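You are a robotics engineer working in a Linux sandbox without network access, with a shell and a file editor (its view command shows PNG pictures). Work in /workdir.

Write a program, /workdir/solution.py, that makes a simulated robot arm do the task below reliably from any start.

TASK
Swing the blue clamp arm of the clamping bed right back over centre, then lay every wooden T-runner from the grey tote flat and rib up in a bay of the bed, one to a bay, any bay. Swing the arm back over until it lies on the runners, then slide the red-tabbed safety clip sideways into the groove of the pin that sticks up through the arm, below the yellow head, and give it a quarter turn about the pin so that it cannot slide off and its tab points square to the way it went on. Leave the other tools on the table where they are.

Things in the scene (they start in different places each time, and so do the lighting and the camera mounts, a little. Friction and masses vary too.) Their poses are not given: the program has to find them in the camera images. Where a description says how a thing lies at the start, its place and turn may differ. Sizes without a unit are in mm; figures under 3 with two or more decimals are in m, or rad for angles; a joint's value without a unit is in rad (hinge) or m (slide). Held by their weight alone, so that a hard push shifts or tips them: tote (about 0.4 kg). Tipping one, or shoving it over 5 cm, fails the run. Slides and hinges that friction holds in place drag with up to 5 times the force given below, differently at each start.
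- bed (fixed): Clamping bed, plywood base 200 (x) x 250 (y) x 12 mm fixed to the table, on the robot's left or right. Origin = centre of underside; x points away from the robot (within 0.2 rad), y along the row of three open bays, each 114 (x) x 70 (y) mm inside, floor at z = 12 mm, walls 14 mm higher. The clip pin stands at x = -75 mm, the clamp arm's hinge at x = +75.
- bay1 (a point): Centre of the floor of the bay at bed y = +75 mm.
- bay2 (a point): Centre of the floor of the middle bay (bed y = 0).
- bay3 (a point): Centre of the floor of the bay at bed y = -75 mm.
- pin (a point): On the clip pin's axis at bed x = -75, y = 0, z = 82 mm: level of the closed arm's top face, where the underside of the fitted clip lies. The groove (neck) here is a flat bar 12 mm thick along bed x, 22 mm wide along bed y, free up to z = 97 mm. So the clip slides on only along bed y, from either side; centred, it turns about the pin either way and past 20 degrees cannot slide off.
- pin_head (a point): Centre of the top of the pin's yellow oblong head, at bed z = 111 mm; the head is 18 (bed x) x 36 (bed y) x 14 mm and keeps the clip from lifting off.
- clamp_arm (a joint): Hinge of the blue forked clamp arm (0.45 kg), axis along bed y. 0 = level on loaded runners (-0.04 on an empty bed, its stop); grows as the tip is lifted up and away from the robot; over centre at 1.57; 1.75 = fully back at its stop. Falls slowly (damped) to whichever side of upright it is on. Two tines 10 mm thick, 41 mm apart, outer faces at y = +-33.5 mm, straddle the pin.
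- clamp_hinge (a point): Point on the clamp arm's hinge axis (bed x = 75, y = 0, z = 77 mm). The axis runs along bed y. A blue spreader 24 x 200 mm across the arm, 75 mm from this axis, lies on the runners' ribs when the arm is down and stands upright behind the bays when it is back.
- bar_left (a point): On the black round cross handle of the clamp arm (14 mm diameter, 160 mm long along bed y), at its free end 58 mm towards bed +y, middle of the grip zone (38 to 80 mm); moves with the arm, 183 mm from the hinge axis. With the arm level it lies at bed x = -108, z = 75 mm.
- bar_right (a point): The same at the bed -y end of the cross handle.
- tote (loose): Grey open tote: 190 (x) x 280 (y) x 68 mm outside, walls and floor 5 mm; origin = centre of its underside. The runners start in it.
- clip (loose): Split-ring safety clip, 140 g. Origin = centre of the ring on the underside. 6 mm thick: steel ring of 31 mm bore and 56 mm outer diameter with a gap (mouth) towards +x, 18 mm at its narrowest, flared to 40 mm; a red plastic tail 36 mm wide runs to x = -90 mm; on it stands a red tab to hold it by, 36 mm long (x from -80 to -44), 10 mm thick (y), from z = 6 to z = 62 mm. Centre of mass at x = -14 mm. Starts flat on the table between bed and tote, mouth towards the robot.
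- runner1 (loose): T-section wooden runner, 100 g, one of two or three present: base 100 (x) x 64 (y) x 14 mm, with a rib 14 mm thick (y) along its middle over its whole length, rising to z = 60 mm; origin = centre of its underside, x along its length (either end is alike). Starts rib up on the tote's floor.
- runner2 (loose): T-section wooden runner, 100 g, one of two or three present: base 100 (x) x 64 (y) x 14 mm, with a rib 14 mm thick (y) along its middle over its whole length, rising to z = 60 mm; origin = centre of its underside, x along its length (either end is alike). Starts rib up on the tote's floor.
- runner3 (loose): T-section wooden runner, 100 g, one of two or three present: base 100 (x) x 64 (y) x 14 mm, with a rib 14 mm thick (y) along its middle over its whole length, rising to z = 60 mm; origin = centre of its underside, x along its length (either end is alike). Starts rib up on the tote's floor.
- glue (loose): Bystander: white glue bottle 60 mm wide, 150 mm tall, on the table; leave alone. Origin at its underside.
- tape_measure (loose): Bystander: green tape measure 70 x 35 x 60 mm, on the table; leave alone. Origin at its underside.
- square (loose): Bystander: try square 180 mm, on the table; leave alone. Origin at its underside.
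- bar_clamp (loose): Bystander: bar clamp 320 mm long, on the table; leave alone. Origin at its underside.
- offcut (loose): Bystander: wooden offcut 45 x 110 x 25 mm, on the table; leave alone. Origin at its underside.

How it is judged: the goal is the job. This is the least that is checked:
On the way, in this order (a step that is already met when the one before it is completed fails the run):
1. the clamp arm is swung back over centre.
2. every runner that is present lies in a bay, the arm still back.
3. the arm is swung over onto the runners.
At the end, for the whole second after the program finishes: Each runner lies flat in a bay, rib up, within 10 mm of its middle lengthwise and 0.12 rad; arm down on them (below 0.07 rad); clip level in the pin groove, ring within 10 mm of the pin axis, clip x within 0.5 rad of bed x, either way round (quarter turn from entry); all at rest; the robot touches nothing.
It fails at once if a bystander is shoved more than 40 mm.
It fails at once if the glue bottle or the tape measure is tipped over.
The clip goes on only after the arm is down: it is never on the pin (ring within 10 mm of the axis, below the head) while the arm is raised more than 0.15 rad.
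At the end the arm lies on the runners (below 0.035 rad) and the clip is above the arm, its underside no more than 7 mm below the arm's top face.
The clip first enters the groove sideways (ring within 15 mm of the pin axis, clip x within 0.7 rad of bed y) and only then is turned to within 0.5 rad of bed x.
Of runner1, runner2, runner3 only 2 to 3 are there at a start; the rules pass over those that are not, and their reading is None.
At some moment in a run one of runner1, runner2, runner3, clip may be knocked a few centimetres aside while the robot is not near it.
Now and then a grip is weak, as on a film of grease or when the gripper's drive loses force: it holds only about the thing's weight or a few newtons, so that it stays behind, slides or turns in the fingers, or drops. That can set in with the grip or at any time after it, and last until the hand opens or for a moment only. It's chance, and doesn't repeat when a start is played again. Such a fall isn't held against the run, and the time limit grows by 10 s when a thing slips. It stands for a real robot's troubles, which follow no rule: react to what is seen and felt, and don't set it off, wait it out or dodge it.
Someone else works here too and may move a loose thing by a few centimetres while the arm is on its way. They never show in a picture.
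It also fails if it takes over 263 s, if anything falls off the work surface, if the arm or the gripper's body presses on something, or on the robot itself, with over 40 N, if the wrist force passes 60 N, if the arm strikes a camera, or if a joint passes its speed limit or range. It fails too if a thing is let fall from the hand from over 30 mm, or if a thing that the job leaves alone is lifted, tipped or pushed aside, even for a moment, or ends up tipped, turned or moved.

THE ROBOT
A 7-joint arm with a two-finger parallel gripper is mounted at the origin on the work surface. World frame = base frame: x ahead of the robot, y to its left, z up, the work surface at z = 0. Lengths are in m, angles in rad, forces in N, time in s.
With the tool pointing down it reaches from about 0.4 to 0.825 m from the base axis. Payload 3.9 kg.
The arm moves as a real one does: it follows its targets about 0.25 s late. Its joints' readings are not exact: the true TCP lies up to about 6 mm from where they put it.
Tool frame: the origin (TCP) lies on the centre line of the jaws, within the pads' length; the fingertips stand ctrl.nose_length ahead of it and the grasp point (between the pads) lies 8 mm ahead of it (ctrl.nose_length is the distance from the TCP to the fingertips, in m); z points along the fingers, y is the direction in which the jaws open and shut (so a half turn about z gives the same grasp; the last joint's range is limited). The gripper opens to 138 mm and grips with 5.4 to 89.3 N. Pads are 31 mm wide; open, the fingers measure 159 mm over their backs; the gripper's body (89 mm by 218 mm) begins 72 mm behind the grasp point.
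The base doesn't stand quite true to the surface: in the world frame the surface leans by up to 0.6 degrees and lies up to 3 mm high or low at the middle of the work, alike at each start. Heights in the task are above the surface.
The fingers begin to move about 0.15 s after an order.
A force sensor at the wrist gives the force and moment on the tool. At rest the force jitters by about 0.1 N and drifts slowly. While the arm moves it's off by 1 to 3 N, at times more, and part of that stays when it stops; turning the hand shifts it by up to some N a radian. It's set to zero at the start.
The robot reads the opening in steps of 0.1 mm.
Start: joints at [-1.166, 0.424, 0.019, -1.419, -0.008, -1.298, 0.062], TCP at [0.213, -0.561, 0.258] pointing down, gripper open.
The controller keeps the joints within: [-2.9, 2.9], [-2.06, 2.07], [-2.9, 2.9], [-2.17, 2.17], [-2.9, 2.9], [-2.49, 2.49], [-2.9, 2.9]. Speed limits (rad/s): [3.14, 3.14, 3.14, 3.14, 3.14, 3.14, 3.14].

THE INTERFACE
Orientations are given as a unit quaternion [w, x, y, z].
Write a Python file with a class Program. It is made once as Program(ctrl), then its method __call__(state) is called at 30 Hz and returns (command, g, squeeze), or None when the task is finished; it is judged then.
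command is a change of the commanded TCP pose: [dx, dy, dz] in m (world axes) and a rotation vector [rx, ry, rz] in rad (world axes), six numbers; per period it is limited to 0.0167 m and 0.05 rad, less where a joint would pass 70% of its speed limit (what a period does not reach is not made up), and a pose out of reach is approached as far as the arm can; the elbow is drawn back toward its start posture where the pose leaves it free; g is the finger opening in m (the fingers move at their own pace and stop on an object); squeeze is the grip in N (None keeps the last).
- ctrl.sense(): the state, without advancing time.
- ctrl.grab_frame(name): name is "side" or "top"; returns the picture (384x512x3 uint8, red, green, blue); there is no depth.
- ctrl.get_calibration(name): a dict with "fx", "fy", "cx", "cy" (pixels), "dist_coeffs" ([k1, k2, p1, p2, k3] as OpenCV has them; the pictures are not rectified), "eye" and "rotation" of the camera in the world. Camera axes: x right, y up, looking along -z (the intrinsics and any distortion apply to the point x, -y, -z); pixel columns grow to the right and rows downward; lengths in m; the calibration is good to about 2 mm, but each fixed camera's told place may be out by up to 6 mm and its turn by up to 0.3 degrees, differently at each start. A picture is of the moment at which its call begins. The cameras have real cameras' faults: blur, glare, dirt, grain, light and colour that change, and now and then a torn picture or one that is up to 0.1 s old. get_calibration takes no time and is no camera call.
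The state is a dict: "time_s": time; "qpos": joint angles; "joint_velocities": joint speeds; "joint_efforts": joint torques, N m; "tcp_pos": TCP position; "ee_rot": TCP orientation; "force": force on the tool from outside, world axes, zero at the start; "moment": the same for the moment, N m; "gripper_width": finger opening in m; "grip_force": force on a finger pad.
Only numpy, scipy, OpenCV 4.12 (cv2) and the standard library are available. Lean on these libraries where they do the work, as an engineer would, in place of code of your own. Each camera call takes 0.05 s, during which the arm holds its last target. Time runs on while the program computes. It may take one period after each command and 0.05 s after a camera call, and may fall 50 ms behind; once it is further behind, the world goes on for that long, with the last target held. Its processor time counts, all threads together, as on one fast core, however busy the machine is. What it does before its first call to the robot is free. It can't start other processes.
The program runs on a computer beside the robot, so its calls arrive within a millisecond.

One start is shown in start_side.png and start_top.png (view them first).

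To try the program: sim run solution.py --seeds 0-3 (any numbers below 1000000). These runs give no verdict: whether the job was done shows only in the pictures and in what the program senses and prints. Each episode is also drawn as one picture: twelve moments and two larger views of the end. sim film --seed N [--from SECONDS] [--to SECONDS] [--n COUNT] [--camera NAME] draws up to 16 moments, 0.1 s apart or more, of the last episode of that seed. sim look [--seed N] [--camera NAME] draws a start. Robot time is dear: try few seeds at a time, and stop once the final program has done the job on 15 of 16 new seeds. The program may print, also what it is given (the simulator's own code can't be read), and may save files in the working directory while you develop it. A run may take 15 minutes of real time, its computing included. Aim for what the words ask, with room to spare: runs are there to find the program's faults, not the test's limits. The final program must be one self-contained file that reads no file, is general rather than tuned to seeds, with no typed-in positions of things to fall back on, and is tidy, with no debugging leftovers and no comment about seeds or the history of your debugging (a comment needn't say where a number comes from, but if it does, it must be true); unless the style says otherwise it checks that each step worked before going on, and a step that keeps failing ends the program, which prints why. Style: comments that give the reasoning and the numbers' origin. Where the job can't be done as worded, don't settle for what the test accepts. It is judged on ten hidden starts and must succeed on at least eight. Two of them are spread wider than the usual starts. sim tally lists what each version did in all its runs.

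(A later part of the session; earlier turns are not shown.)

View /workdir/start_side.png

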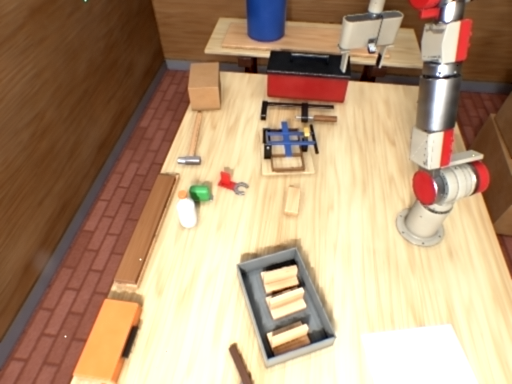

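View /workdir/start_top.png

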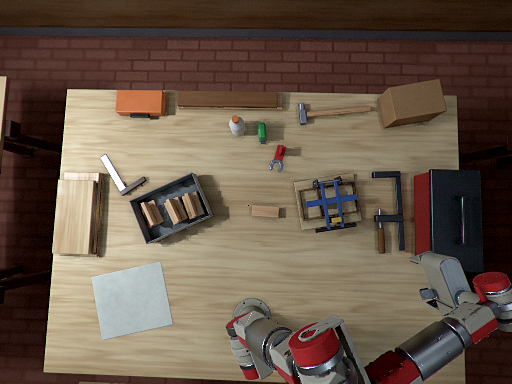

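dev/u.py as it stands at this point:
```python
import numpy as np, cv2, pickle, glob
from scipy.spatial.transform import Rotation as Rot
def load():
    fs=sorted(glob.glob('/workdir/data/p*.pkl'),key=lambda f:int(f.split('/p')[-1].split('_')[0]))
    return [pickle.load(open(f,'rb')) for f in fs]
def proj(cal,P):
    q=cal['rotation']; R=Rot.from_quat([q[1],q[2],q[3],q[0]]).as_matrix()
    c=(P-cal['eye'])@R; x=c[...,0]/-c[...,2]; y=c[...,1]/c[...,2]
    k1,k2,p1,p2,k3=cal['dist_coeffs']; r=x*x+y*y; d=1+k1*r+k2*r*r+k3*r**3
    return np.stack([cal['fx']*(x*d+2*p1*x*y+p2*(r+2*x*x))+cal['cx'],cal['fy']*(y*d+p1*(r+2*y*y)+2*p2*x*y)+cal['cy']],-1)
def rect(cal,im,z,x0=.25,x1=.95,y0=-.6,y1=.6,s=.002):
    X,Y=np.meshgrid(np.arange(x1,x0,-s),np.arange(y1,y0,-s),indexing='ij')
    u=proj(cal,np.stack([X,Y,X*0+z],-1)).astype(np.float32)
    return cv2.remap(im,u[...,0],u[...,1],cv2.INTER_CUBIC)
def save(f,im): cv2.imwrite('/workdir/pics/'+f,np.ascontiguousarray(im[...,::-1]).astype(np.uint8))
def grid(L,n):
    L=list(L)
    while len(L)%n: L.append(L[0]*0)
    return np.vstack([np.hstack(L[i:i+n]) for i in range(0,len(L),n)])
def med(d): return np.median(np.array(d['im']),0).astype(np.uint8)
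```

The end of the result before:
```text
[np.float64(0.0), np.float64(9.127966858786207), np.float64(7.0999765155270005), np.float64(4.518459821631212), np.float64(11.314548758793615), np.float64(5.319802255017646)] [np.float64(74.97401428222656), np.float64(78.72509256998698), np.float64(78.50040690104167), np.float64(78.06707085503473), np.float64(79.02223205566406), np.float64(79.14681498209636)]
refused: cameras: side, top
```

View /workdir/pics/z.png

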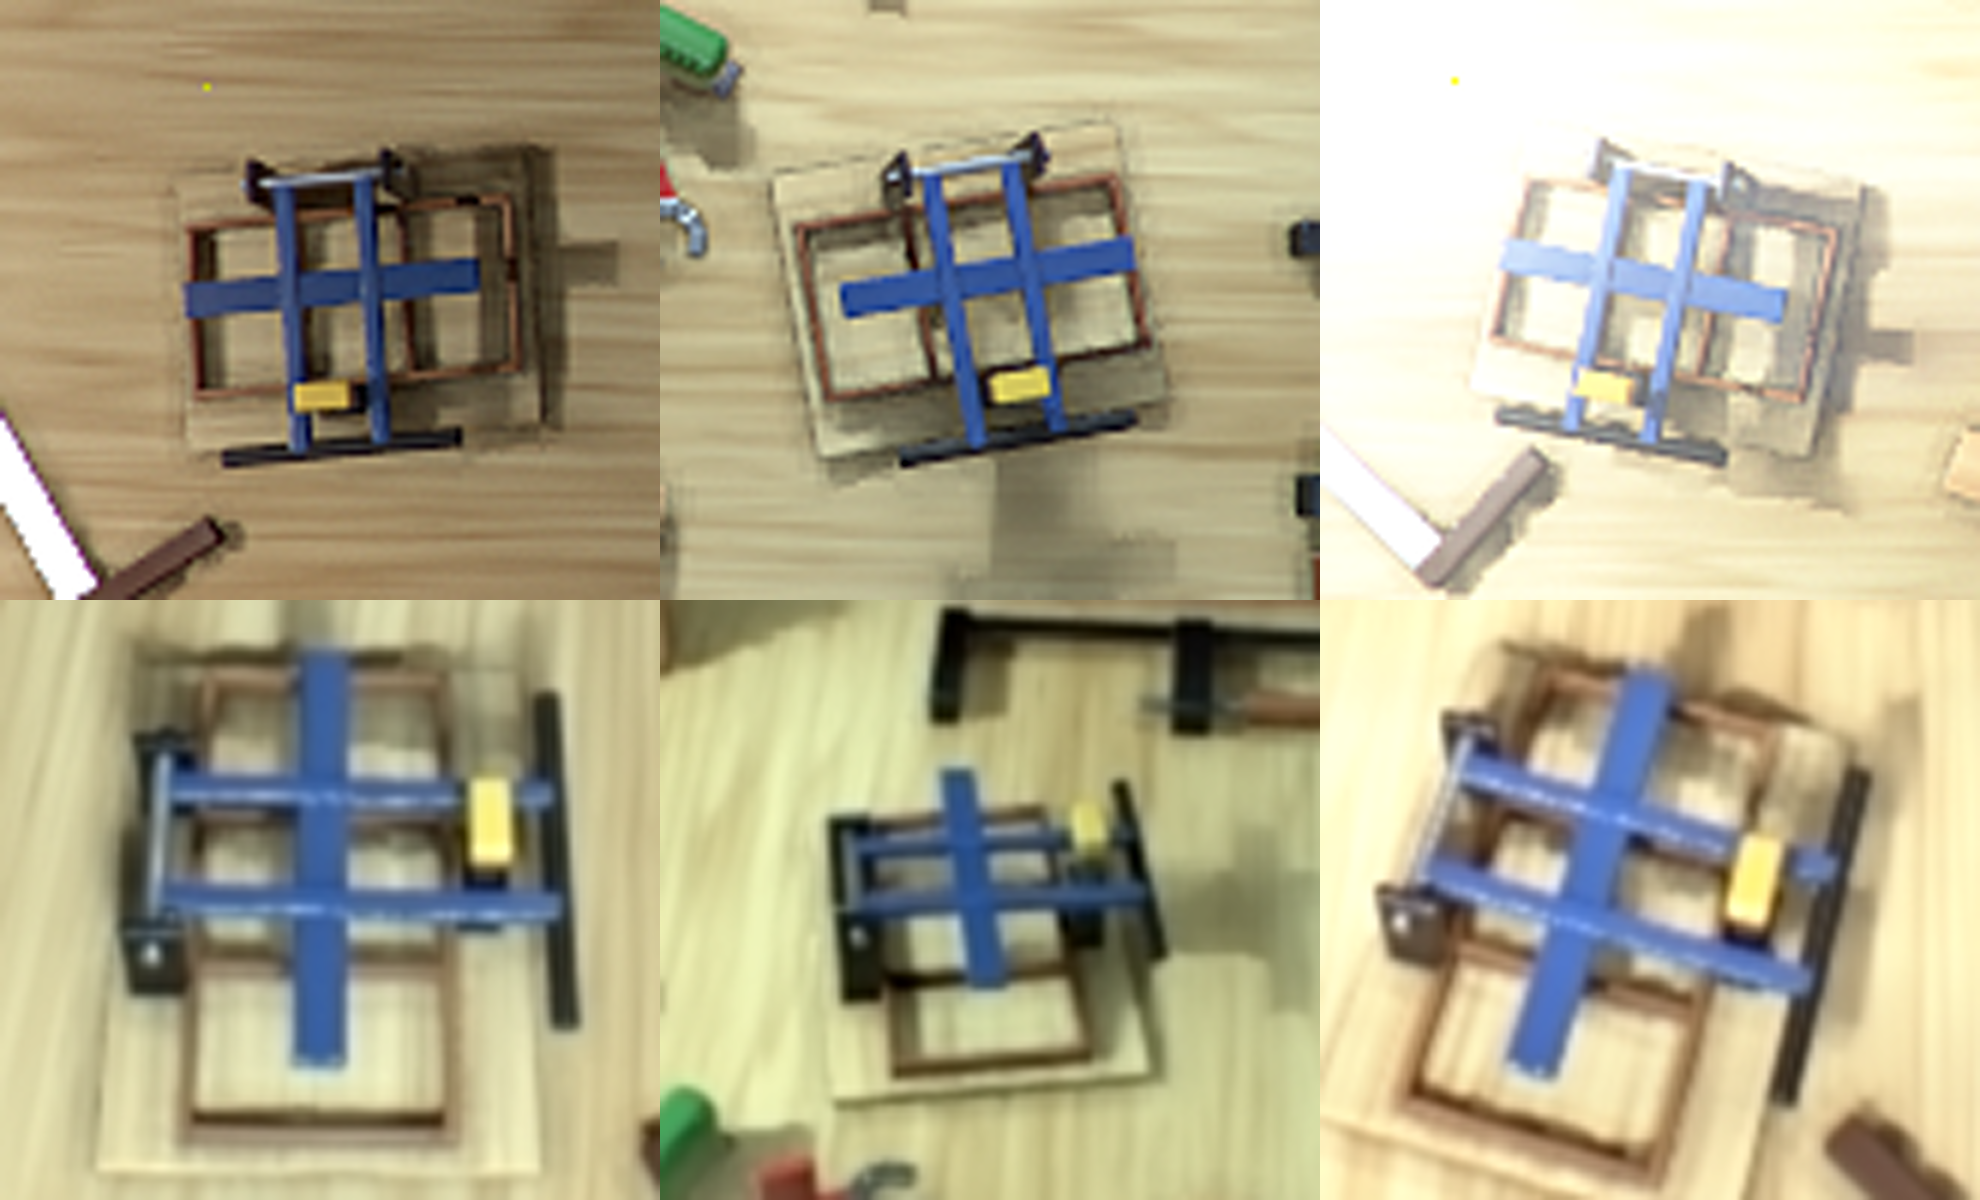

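```bash
cd /workdir/dev; python3 -c "
from u import *
D=load()
for n in ('top','side'):
  L=[]
  for d in D:
    r=rect(d[n]['cal'],med(d[n]),0.0).astype(float)
    f=(r[...,0]-r[...,2])/(r[...,0]+r[...,2]+20)
    L.append(np.clip(128+f*300,0,255)[...,None].repeat(3,2))
  save(n+'.png',grid(L,3))
"
cat > dyn.py <<'E'
import numpy as np, pickle
from scipy.spatial.transform import Rotation as Rot
class Program:
    def __init__(s,c): s.c=c; s.log=[]; s.g=s.run(); s.w=.138
    def __call__(s,st):
        s.st=st; r=next(s.g,None)
        if r is None: pickle.dump(s.log,open('/workdir/data/dyn.pkl','wb')); return None
        s.p=s.p+r[:3]; s.log.append((st,s.p.copy(),r)); return r,s.w,5.4
    def mv(s,p,T,yaw=0):
        d=np.r_[np.array(p)-s.p,0,0,yaw]; n=int(T*30); u=np.diff((1-np.cos(np.linspace(0,np.pi,n+1)))/2)
        for k in u: yield d*k
        for k in range(30): yield np.zeros(6)
        print(np.round(s.st['time_s'],2),s.p,np.round((s.st['tcp_pos']-s.p)*1e3,1),s.st['force'].round(2),s.st['moment'].round(3),s.st['qpos'].round(2))
    def run(s):
        s.p=s.st['tcp_pos'].copy()
        yield from s.mv(s.p,.2)
        yield from s.mv([.5,-.3,.26],2,1.2)
        yield from s.mv([.5,.3,.26],2.5)
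        yield from s.mv([.5,.3,.26],2,1.57)
        yield from s.mv([.7,.42,.28],2)
        yield from s.mv([.3,.18,.26],2.5)
        yield from s.mv([.3,.1,.26],1.5,-1.57)
        s.w=0
        yield from s.mv([.42,-.3,.26],2.5)
        yield from s.mv([.25,-.45,.26],1.5)
        yield from s.mv([.25,-.45,.04],1.5)
        F0=s.st['force'].copy()
        while s.st['force'][2]-F0[2]<4 and s.p[2]>0: yield np.r_[0,0,-.01/30,0,0,0]
        for k in range(30): yield np.zeros(6)
        yield from s.mv(s.p+[0,0,.03],1)
E
cd ..; sim run dev/dyn.py --seeds 7; python3 -c "
import pickle,numpy as np
np.set_printoptions(precision=3,suppress=True,linewidth=200)
L=pickle.load(open('data/dyn.pkl','rb'))
for st,p,r in L[30:330:6]+L[-170:-30:2]: print(round(st['time_s'],2),(p*1e3).round(1),((st['tcp_pos']-p)*1e3).round(2),st['force'],st['moment'])
print([round(l[0]['gripper_width'],3) for l in L[570:680:2]])
"
```

View /workdir/pics/top.png

View /workdir/pics/side.png

```text
seed 7: ran (35.93 s)
  peaks (forces smoothed over 0.04 s; joint_speed as a share of its limit): {'wrist_N': 17.88, 'joint_speed': 0.41}; upsets: ['runner3 knocked at 29.2 s']
  printed:
    1.2 [ 0.21777046 -0.55471517  0.25383215] [0.2 0.1 0. ] [ 0.59  0.47 -0.07] [ 0.019 -0.05   0.001] [-1.16  0.42  0.03 -1.43 -0.01 -1.3   0.06]
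    4.2 [ 0.5  -0.3   0.26] [-4.8 -6.3  3.7] [-0.1   0.11 -0.05] [ 0.033 -0.061  0.004] [-0.64  0.36  0.2  -1.49 -0.07 -1.29 -0.42]
    7.7 [0.5  0.3  0.26] [-4.8 -6.3  3.7] [0.12 0.45 0.22] [ 0.043 -0.055  0.002] [ 0.44  0.35  0.22 -1.51 -0.08 -1.29  0.67]
    10.7 [0.5  0.3  0.26] [-7.2 -7.6  3. ] [-0.5   0.23  0.02] [ 0.058 -0.042  0.004] [ 0.43  0.35  0.22 -1.52 -0.08 -1.29 -0.9 ]
    13.7 [0.7  0.42 0.28] [-4.7 -6.3  3.7] [-0.26 -0.08 -0.06] [ 0.034 -0.033  0.008] [ 0.52  0.92  0.25 -0.45 -0.2  -1.78 -0.93]
    17.2 [0.3  0.18 0.26] [-5.1 -6.4  3.7] [-0.05 -0.09 -0.09] [ 0.03  -0.039  0.011] [ 0.68 -0.07 -0.05 -2.01 -0.   -1.2  -0.93]
    19.7 [0.3  0.1  0.26] [-4.8 -6.3  3.7] [ 0.18  0.34 -0.27] [ 0.03  -0.062  0.011] [ 0.53 -0.13 -0.1  -2.06 -0.01 -1.21  0.4 ]
    23.2 [ 0.42 -0.3   0.26] [-2.8 -6.6  5.3] [0.42 0.99 0.2 ] [ 0.048 -0.057  0.011] [-0.36  0.31 -0.28 -1.59  0.09 -1.25 -0.68]
    25.7 [ 0.25 -0.45  0.26] [-3.8 -7.4  3.7] [0.23 0.41 0.24] [ 0.055 -0.045  0.001] [-0.86  0.3  -0.19 -1.6   0.06 -1.25 -1.1 ]
    28.2 [ 0.25 -0.45  0.04] [-4.8 -6.1  3.3] [-0.06  0.    0.  ] [ 0.041 -0.048 -0.   ] [-0.94  0.53 -0.1  -1.88  0.08 -0.73 -1.11]
    34.63 [ 0.25       -0.45        0.03566667] [-4.8 -6.2  3.8] [ 0.05  0.27 -0.08] [ 0.036 -0.067 -0.004] [-0.97  0.53 -0.07 -1.89  0.05 -0.72 -1.09]
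seed 7 drawn, picture: /workdir/pics/film_13_7.png
1 run
1.0 [ 217.8 -554.7  253.8] [0.27 0.09 0.04] [ 0.507  0.327 -0.022] [ 0.024 -0.051  0.001]
1.2 [ 218.  -554.5  253.8] [ 0.05 -0.1   0.03] [ 0.587  0.469 -0.067] [ 0.019 -0.05   0.001]
1.4 [ 227.1 -546.3  254. ] [-9.07 -8.32 -0.07] [ 0.731  0.309 -0.582] [ 0.007 -0.062 -0.008]
1.6 [ 249.2 -526.3  254.5] [-30.08 -28.98   3.52] [-0.323 -1.354  0.121] [-0.032 -0.01  -0.012]
1.8 [ 282.  -496.7  255.2] [-53.34 -44.55   3.68] [-0.686 -3.506  1.511] [-0.027  0.048 -0.014]
2.0 [ 322.4 -460.3  256.1] [-53.25 -51.33   2.81] [ 3.269 -0.804 -0.953] [-0.014 -0.005 -0.004]
2.2 [ 366.3 -420.7  257.1] [-53.25 -54.52   2.74] [-0.967 -0.012 -1.91 ] [ 0.018 -0.041 -0.006]
2.4 [ 409.5 -381.7  258. ] [-57.79 -56.64   2.86] [0.043 1.434 0.209] [ 0.031 -0.024 -0.012]
2.6 [ 447.7 -347.2  258.9] [-51.78 -50.95   3.03] [-0.172 -0.983  0.722] [ 0.019 -0.047 -0.003]
2.8 [ 477.2 -320.5  259.5] [-42.22 -39.89   2.87] [ 0.244 -0.029 -0.541] [ 0.045 -0.081  0.011]
3.0 [ 495.2 -304.3  259.9] [-32.72 -26.29   4.32] [ 0.561 -0.959  0.413] [ 0.062 -0.075  0.008]
3.2 [ 500. -300.  260.] [-15.89 -15.89   3.95] [ 0.988 -0.928 -0.26 ] [ 0.068 -0.085  0.016]
3.4 [ 500. -300.  260.] [-5.72 -7.1   3.63] [0.23  0.893 0.408] [ 0.121 -0.117 -0.002]
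3.6 [ 500. -300.  260.] [-5.25 -7.31  3.68] [-0.209  0.589 -0.191] [ 0.052 -0.059 -0.006]
3.8 [ 500. -300.  260.] [-5.   -6.74  3.67] [-0.071  0.181 -0.192] [ 0.034 -0.053  0.   ]
4.0 [ 500. -300.  260.] [-4.87 -6.42  3.68] [ 0.009  0.17  -0.123] [ 0.031 -0.053 -0.002]
4.2 [ 500.  -299.7  260. ] [-4.82 -6.54  3.69] [-0.098  0.105 -0.054] [ 0.033 -0.061  0.004]
4.4 [ 500.  -287.2  260. ] [ -4.99 -18.52   3.66] [-0.024 -0.341 -0.317] [ 0.013 -0.041  0.009]
4.6 [ 500.  -256.6  260. ] [ -2.72 -43.43   3.13] [ 1.127 -0.544 -0.241] [-0.068 -0.205 -0.012]
4.8 [ 500.  -209.9  260. ] [ -9.06 -70.87   3.15] [-2.041 -1.803  1.325] [-0.167  0.047 -0.011]
5.0 [ 500. -150.  260.] [ -3.27 -81.12   3.95] [0.749 0.55  1.457] [ 0.03  -0.064  0.005]
5.2 [500.  -80.7 260. ] [ -1.96 -93.7    4.43] [ 0.538 -1.053 -0.218] [ 0.01  -0.057  0.009]
5.4 [500.   -6.3 260. ] [  -1.72 -103.17    4.67] [ 0.82  -0.862 -1.312] [ 0.001 -0.058 -0.007]
5.6 [500.   68.5 260. ] [  -1.42 -105.3     4.75] [ 0.933  0.206 -2.862] [ 0.024 -0.064 -0.008]
5.8 [500. 139. 260.] [ -2.08 -99.15   4.67] [-1.154  0.025  0.368] [ 0.035 -0.121  0.019]
6.0 [500.  200.7 260. ] [ -8.2  -89.42   4.16] [-0.133 -0.702 -0.296] [ 0.004 -0.046  0.003]
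6.2 [500.  249.9 260. ] [ -8.97 -74.58   4.54] [0.539 1.714 0.371] [ 0.069 -0.053 -0.007]
6.4 [500.  283.3 260. ] [ -9.51 -54.64   4.61] [ 1.196  0.399 -0.599] [ 0.077 -0.044  0.016]
6.6 [500.  298.9 260. ] [-10.74 -31.1    4.62] [ 0.483 -0.329  0.36 ] [ 0.064 -0.049 -0.013]
6.8 [500. 300. 260.] [ -8.62 -10.91   4.4 ] [-0.265  0.096  0.399] [ 0.077 -0.056  0.001]
7.0 [500. 300. 260.] [-5.39 -7.94  3.83] [-0.037  0.121  0.015] [ 0.054 -0.063 -0.002]
7.2 [500. 300. 260.] [-4.51 -7.34  3.68] [-0.06   0.246  0.111] [ 0.051 -0.051  0.009]
7.4 [500. 300. 260.] [-4.61 -6.74  3.66] [ 0.08   0.377 -0.05 ] [ 0.043 -0.061  0.006]
7.6 [500. 300. 260.] [-4.76 -6.43  3.67] [0.088 0.535 0.207] [ 0.018 -0.063 -0.005]
7.8 [500. 300. 260.] [-4.84 -6.3   3.68] [0.187 0.387 0.324] [ 0.028 -0.063  0.008]
8.0 [500. 300. 260.] [-4.9  -6.21  3.68] [-0.086  0.142  0.543] [ 0.034 -0.064  0.004]
8.2 [500. 300. 260.] [-4.88 -6.24  3.69] [ 0.002  0.436 -0.623] [ 0.038 -0.064 -0.   ]
8.4 [500. 300. 260.] [-4.25 -6.88  3.66] [-0.31   0.362 -0.667] [ 0.008 -0.076 -0.003]
8.6 [500. 300. 260.] [-3.74 -5.29  3.77] [-0.118  0.981  1.007] [ 0.039 -0.053  0.009]
8.8 [500. 300. 260.] [-2.24 -4.48  4.01] [-0.62  -0.598  0.282] [ 0.047 -0.055  0.027]
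9.0 [500. 300. 260.] [-0.87 -3.69  4.18] [ 0.871  1.085 -0.195] [ 0.051 -0.075  0.008]
9.2 [500. 300. 260.] [-1.01 -3.81  2.98] [ 0.585 -0.039 -1.293] [ 0.042 -0.048  0.014]
9.4 [500. 300. 260.] [-0.92 -3.85  2.39] [-0.625  0.226 -0.264] [ 0.028 -0.06   0.033]
9.6 [500. 300. 260.] [-0.55 -4.6   2.19] [-0.763  1.166  0.31 ] [ 0.053 -0.044  0.001]
9.8 [500. 300. 260.] [ 0.17 -6.63  2.14] [-0.571  0.096 -0.345] [ 0.035 -0.047  0.028]
10.0 [500. 300. 260.] [-0.62 -9.06  3.01] [ 0.079  0.061 -0.125] [ 0.02  -0.019  0.005]
10.2 [500. 300. 260.] [-3.69 -7.15  3.56] [-0.498 -0.233 -0.569] [ 0.016 -0.04   0.017]
10.4 [500. 300. 260.] [-5.99 -5.67  3.31] [-0.592 -0.539  0.229] [ 0.06  -0.025  0.009]
10.6 [500. 300. 260.] [-6.73 -7.09  3.08] [-0.186 -0.136 -0.054] [ 0.035 -0.041 -0.007]
10.8 [502.2 301.3 260.2] [-9.22 -8.93  3.63] [-0.872 -0.172 -0.216] [ 0.029 -0.026  0.003]
28.97 [ 250. -450.   32.] [-4.81 -6.28  6.49] [-0.153  0.006  0.371] [ 0.064 -0.047  0.014]
29.03 [ 250.  -450.    31.3] [-4.81 -6.27  6.45] [0.182 0.06  0.201] [ 0.057 -0.055 -0.003]
29.1 [ 250.  -450.    30.7] [-4.82 -6.26  6.42] [0.179 0.569 0.397] [ 0.048 -0.059 -0.003]
29.17 [ 250. -450.   30.] [-4.83 -6.26  6.41] [ 0.248  0.409 -0.188] [ 0.055 -0.045 -0.016]
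29.23 [ 250.  -450.    29.3] [-4.83 -6.25  6.4 ] [ 0.146  0.519 -0.297] [ 0.056 -0.055  0.006]
29.3 [ 250.  -450.    28.7] [-4.83 -6.25  6.39] [-0.047  0.522  0.054] [ 0.043 -0.049  0.001]
29.37 [ 250. -450.   28.] [-4.83 -6.25  6.39] [0.175 0.095 0.154] [ 0.059 -0.068  0.004]
29.43 [ 250.  -450.    27.3] [-4.83 -6.25  6.39] [0.303 0.417 0.31 ] [ 0.048 -0.052  0.007]
29.5 [ 250.  -450.    26.7] [-4.83 -6.25  6.39] [0.404 0.653 0.318] [ 0.049 -0.065  0.   ]
29.57 [ 250. -450.   26.] [-4.83 -6.25  6.39] [0.16  0.204 0.065] [ 0.046 -0.054  0.005]
29.63 [ 250.  -450.    25.3] [-4.83 -6.25  6.39] [-0.26   0.231  0.105] [ 0.051 -0.063 -0.01 ]
29.7 [ 250.  -450.    24.7] [-4.83 -6.25  6.39] [-0.035  0.419  0.101] [ 0.046 -0.041  0.001]
29.77 [ 250. -450.   24.] [-4.83 -6.25  6.39] [-0.16   0.068  0.124] [ 0.057 -0.048  0.004]
29.83 [ 250.  -450.    23.3] [-4.83 -6.25  6.39] [-0.286  0.461  0.026] [ 0.06  -0.058  0.006]
29.9 [ 250.  -450.    22.7] [-4.83 -6.25  6.39] [ 0.021  0.242 -0.379] [ 0.046 -0.044  0.009]
29.97 [ 250. -450.   22.] [-4.83 -6.25  6.39] [0.068 0.226 0.284] [ 0.047 -0.062  0.007]
30.03 [ 250.  -450.    21.3] [-4.83 -6.25  6.4 ] [0.276 0.564 0.161] [ 0.056 -0.056  0.008]
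30.1 [ 250.  -450.    20.7] [-4.83 -6.25  6.39] [-0.203  0.79  -0.054] [ 0.06  -0.057  0.015]
30.17 [ 250. -450.   20.] [-4.83 -6.25  6.39] [-0.022  0.057  0.187] [ 0.055 -0.045  0.005]
30.23 [ 250.  -450.    19.3] [-4.83 -6.25  6.4 ] [0.034 0.807 0.302] [ 0.051 -0.05   0.005]
30.3 [ 250.  -450.    18.7] [-4.83 -6.25  6.39] [-0.012  0.071  0.589] [ 0.046 -0.057 -0.002]
30.37 [ 250. -450.   18.] [-4.83 -6.25  6.39] [ 0.024  0.015 -0.331] [ 0.046 -0.058  0.003]
30.43 [ 250.  -450.    17.3] [-4.83 -6.25  6.4 ] [-0.129  0.501  0.267] [ 0.05  -0.056  0.002]
30.5 [ 250.  -450.    16.7] [-4.83 -6.25  6.4 ] [0.175 0.301 0.325] [ 0.066 -0.059  0.007]
30.57 [ 250. -450.   16.] [-4.83 -6.25  6.4 ] [0.23  0.346 0.095] [ 0.051 -0.057  0.005]
30.63 [ 250.  -450.    15.3] [-4.83 -6.25  6.39] [0.206 0.645 0.273] [ 0.056 -0.049 -0.002]
30.7 [ 250.  -450.    14.7] [-4.83 -6.25  6.39] [-0.015  0.585  0.048] [ 0.046 -0.043 -0.004]
30.77 [ 250. -450.   14.] [-4.83 -6.25  6.39] [-0.327  0.405  0.062] [ 0.048 -0.067 -0.006]
30.83 [ 250.  -450.    13.3] [-4.83 -6.25  6.39] [0.108 0.133 0.322] [ 0.046 -0.051 -0.005]
30.9 [ 250.  -450.    12.7] [-4.83 -6.25  6.39] [ 0.097  0.255 -0.042] [ 0.046 -0.058  0.01 ]
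30.97 [ 250. -450.   12.] [-4.83 -6.25  6.39] [ 0.05   0.127 -0.312] [ 0.049 -0.052  0.012]
31.03 [ 250.  -450.    11.3] [-4.83 -6.25  6.39] [ 0.224  0.289 -0.145] [ 0.052 -0.07  -0.001]
31.1 [ 250.  -450.    10.7] [-4.83 -6.25  6.4 ] [ 0.298  0.005 -0.375] [ 0.049 -0.059  0.011]
31.17 [ 250. -450.   10.] [-4.83 -6.25  6.4 ] [0.088 0.107 0.187] [ 0.052 -0.06  -0.012]
31.23 [ 250.  -450.     9.3] [-4.83 -6.25  6.39] [-0.093  0.366  0.102] [ 0.048 -0.065  0.003]
31.3 [ 250.  -450.     8.7] [-4.83 -6.25  6.39] [0.015 0.5   0.068] [ 0.037 -0.053 -0.008]
31.37 [ 250. -450.    8.] [-4.83 -6.25  6.4 ] [0.038 0.245 0.293] [ 0.053 -0.058  0.007]
31.43 [ 250.  -450.     7.3] [-4.83 -6.25  6.4 ] [0.108 0.283 0.286] [ 0.054 -0.076  0.01 ]
31.5 [ 250.  -450.     6.7] [-4.83 -6.25  6.4 ] [0.067 0.472 0.166] [ 0.046 -0.065  0.009]
31.57 [ 250. -450.    6.] [-4.83 -6.25  6.39] [0.094 0.303 0.069] [ 0.041 -0.055  0.016]
31.63 [ 250.  -450.     5.7] [-4.84 -6.25  6.09] [-0.099  0.362  4.858] [ 0.085 -0.112  0.017]
31.7 [ 250.  -450.     5.7] [-4.83 -6.26  6.05] [-0.425  1.843  8.874] [ 0.454  0.029 -0.007]
31.77 [ 250.  -450.     5.7] [-4.82 -6.26  6.03] [-0.554  2.724 11.52 ] [ 0.672  0.109 -0.014]
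31.83 [ 250.  -450.     5.7] [-4.82 -6.27  6.01] [-0.771  3.273 13.494] [0.768 0.153 0.005]
31.9 [ 250.  -450.     5.7] [-4.82 -6.27  6.  ] [-0.639  3.682 14.476] [0.885 0.13  0.006]
31.97 [ 250.  -450.     5.7] [-4.82 -6.27  5.99] [-0.755  3.792 15.255] [0.929 0.165 0.002]
32.03 [ 250.  -450.     5.7] [-4.82 -6.27  5.99] [-0.978  3.936 15.492] [ 0.952  0.174 -0.006]
32.1 [ 250.  -450.     5.7] [-4.82 -6.27  5.99] [-0.91   4.042 15.779] [ 0.98   0.197 -0.005]
32.17 [ 250.  -450.     5.7] [-4.82 -6.28  5.99] [-1.068  4.183 15.959] [ 0.993  0.194 -0.   ]
32.23 [ 250.  -450.     5.7] [-4.82 -6.28  5.98] [-1.043  4.19  16.106] [1.003 0.195 0.004]
32.3 [ 250.  -450.     5.7] [-4.81 -6.27  5.98] [-1.04   4.327 16.226] [ 1.019  0.206 -0.006]
32.37 [ 250.  -450.     5.7] [-4.81 -6.28  5.98] [-1.124  4.416 16.482] [ 1.041  0.204 -0.007]
32.43 [ 250.  -450.     5.7] [-4.81 -6.28  5.98] [-1.132  4.447 16.552] [1.047 0.221 0.002]
32.5 [ 250.  -450.     5.7] [-4.81 -6.28  5.98] [-1.147  4.682 16.736] [ 1.064  0.213 -0.   ]
32.57 [ 250.  -450.     5.7] [-4.81 -6.28  5.98] [-1.232  4.501 16.876] [1.092 0.213 0.003]
32.63 [ 250.  -450.     5.7] [-4.81 -6.28  5.9 ] [-1.181  4.497 17.088] [ 1.078  0.233 -0.001]
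32.7 [ 250.  -450.     6.4] [-4.81 -6.28  5.24] [-1.279  4.68  17.232] [ 1.093  0.228 -0.003]
32.77 [ 250.  -450.     7.7] [-4.81 -6.28  3.96] [-1.289  4.811 17.191] [ 1.116  0.241 -0.001]
32.83 [ 250.  -450.     9.5] [-4.81 -6.28  2.12] [-1.276  4.818 17.503] [ 1.124  0.224 -0.002]
32.9 [ 250.  -450.    11.8] [-4.81 -6.28 -0.21] [-1.217  4.863 17.471] [1.146 0.225 0.01 ]
32.97 [ 250.  -450.    14.6] [-4.81 -6.28 -2.93] [-0.961  5.042 17.515] [1.16  0.202 0.015]
33.03 [ 250.  -450.    17.5] [-4.81 -6.28 -5.9 ] [-0.281  3.693 15.676] [0.848 0.01  0.002]
33.1 [ 250.  -450.    20.7] [-4.83 -6.26 -8.95] [1.027 0.571 7.454] [ 0.149 -0.265  0.014]
33.17 [ 250.  -450.    23.8] [ -4.89  -6.26 -11.92] [ 0.484  0.161 -0.608] [ 0.03  -0.1    0.017]
33.23 [ 250.  -450.    26.8] [ -5.71  -5.48 -13.32] [ 0.039 -0.059 -0.553] [ 0.023 -0.041  0.006]
33.3 [ 250.  -450.    29.5] [ -6.28  -4.12 -13.01] [ 0.186  0.251 -0.957] [ 0.054 -0.059  0.006]
33.37 [ 250.  -450.    31.8] [ -6.87  -3.09 -12.02] [ 0.878 -0.254 -0.719] [ 0.035 -0.071 -0.012]
33.43 [ 250.  -450.    33.7] [ -7.43  -2.   -10.18] [ 0.839  0.162 -0.443] [ 0.038 -0.055  0.   ]
33.5 [ 250.  -450.    34.9] [-7.29 -1.93 -7.69] [ 0.633  0.106 -0.446] [ 0.055 -0.039 -0.009]
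33.57 [ 250.  -450.    35.6] [-6.33 -3.63 -4.86] [ 0.428 -0.072  0.298] [ 0.018 -0.06   0.009]
[0.138, 0.138, 0.138, 0.138, 0.138, 0.138, 0.138, 0.138, 0.138, 0.138, 0.138, 0.138, 0.138, 0.137, 0.125, 0.108, 0.09, 0.072, 0.054, 0.036, 0.018, 0.005, 0.001, 0.0, 0.0, 0.0, 0.0, 0.0, 0.0, 0.0, 0.0, 0.0, 0.0, 0.0, 0.0, 0.0, 0.0, 0.0, 0.0, 0.0, 0.0, 0.0, 0.0, 0.0, 0.0, 0.0, 0.0, 0.0, 0.0, 0.0, 0.0, 0.0, 0.0, 0.0, 0.0]
```

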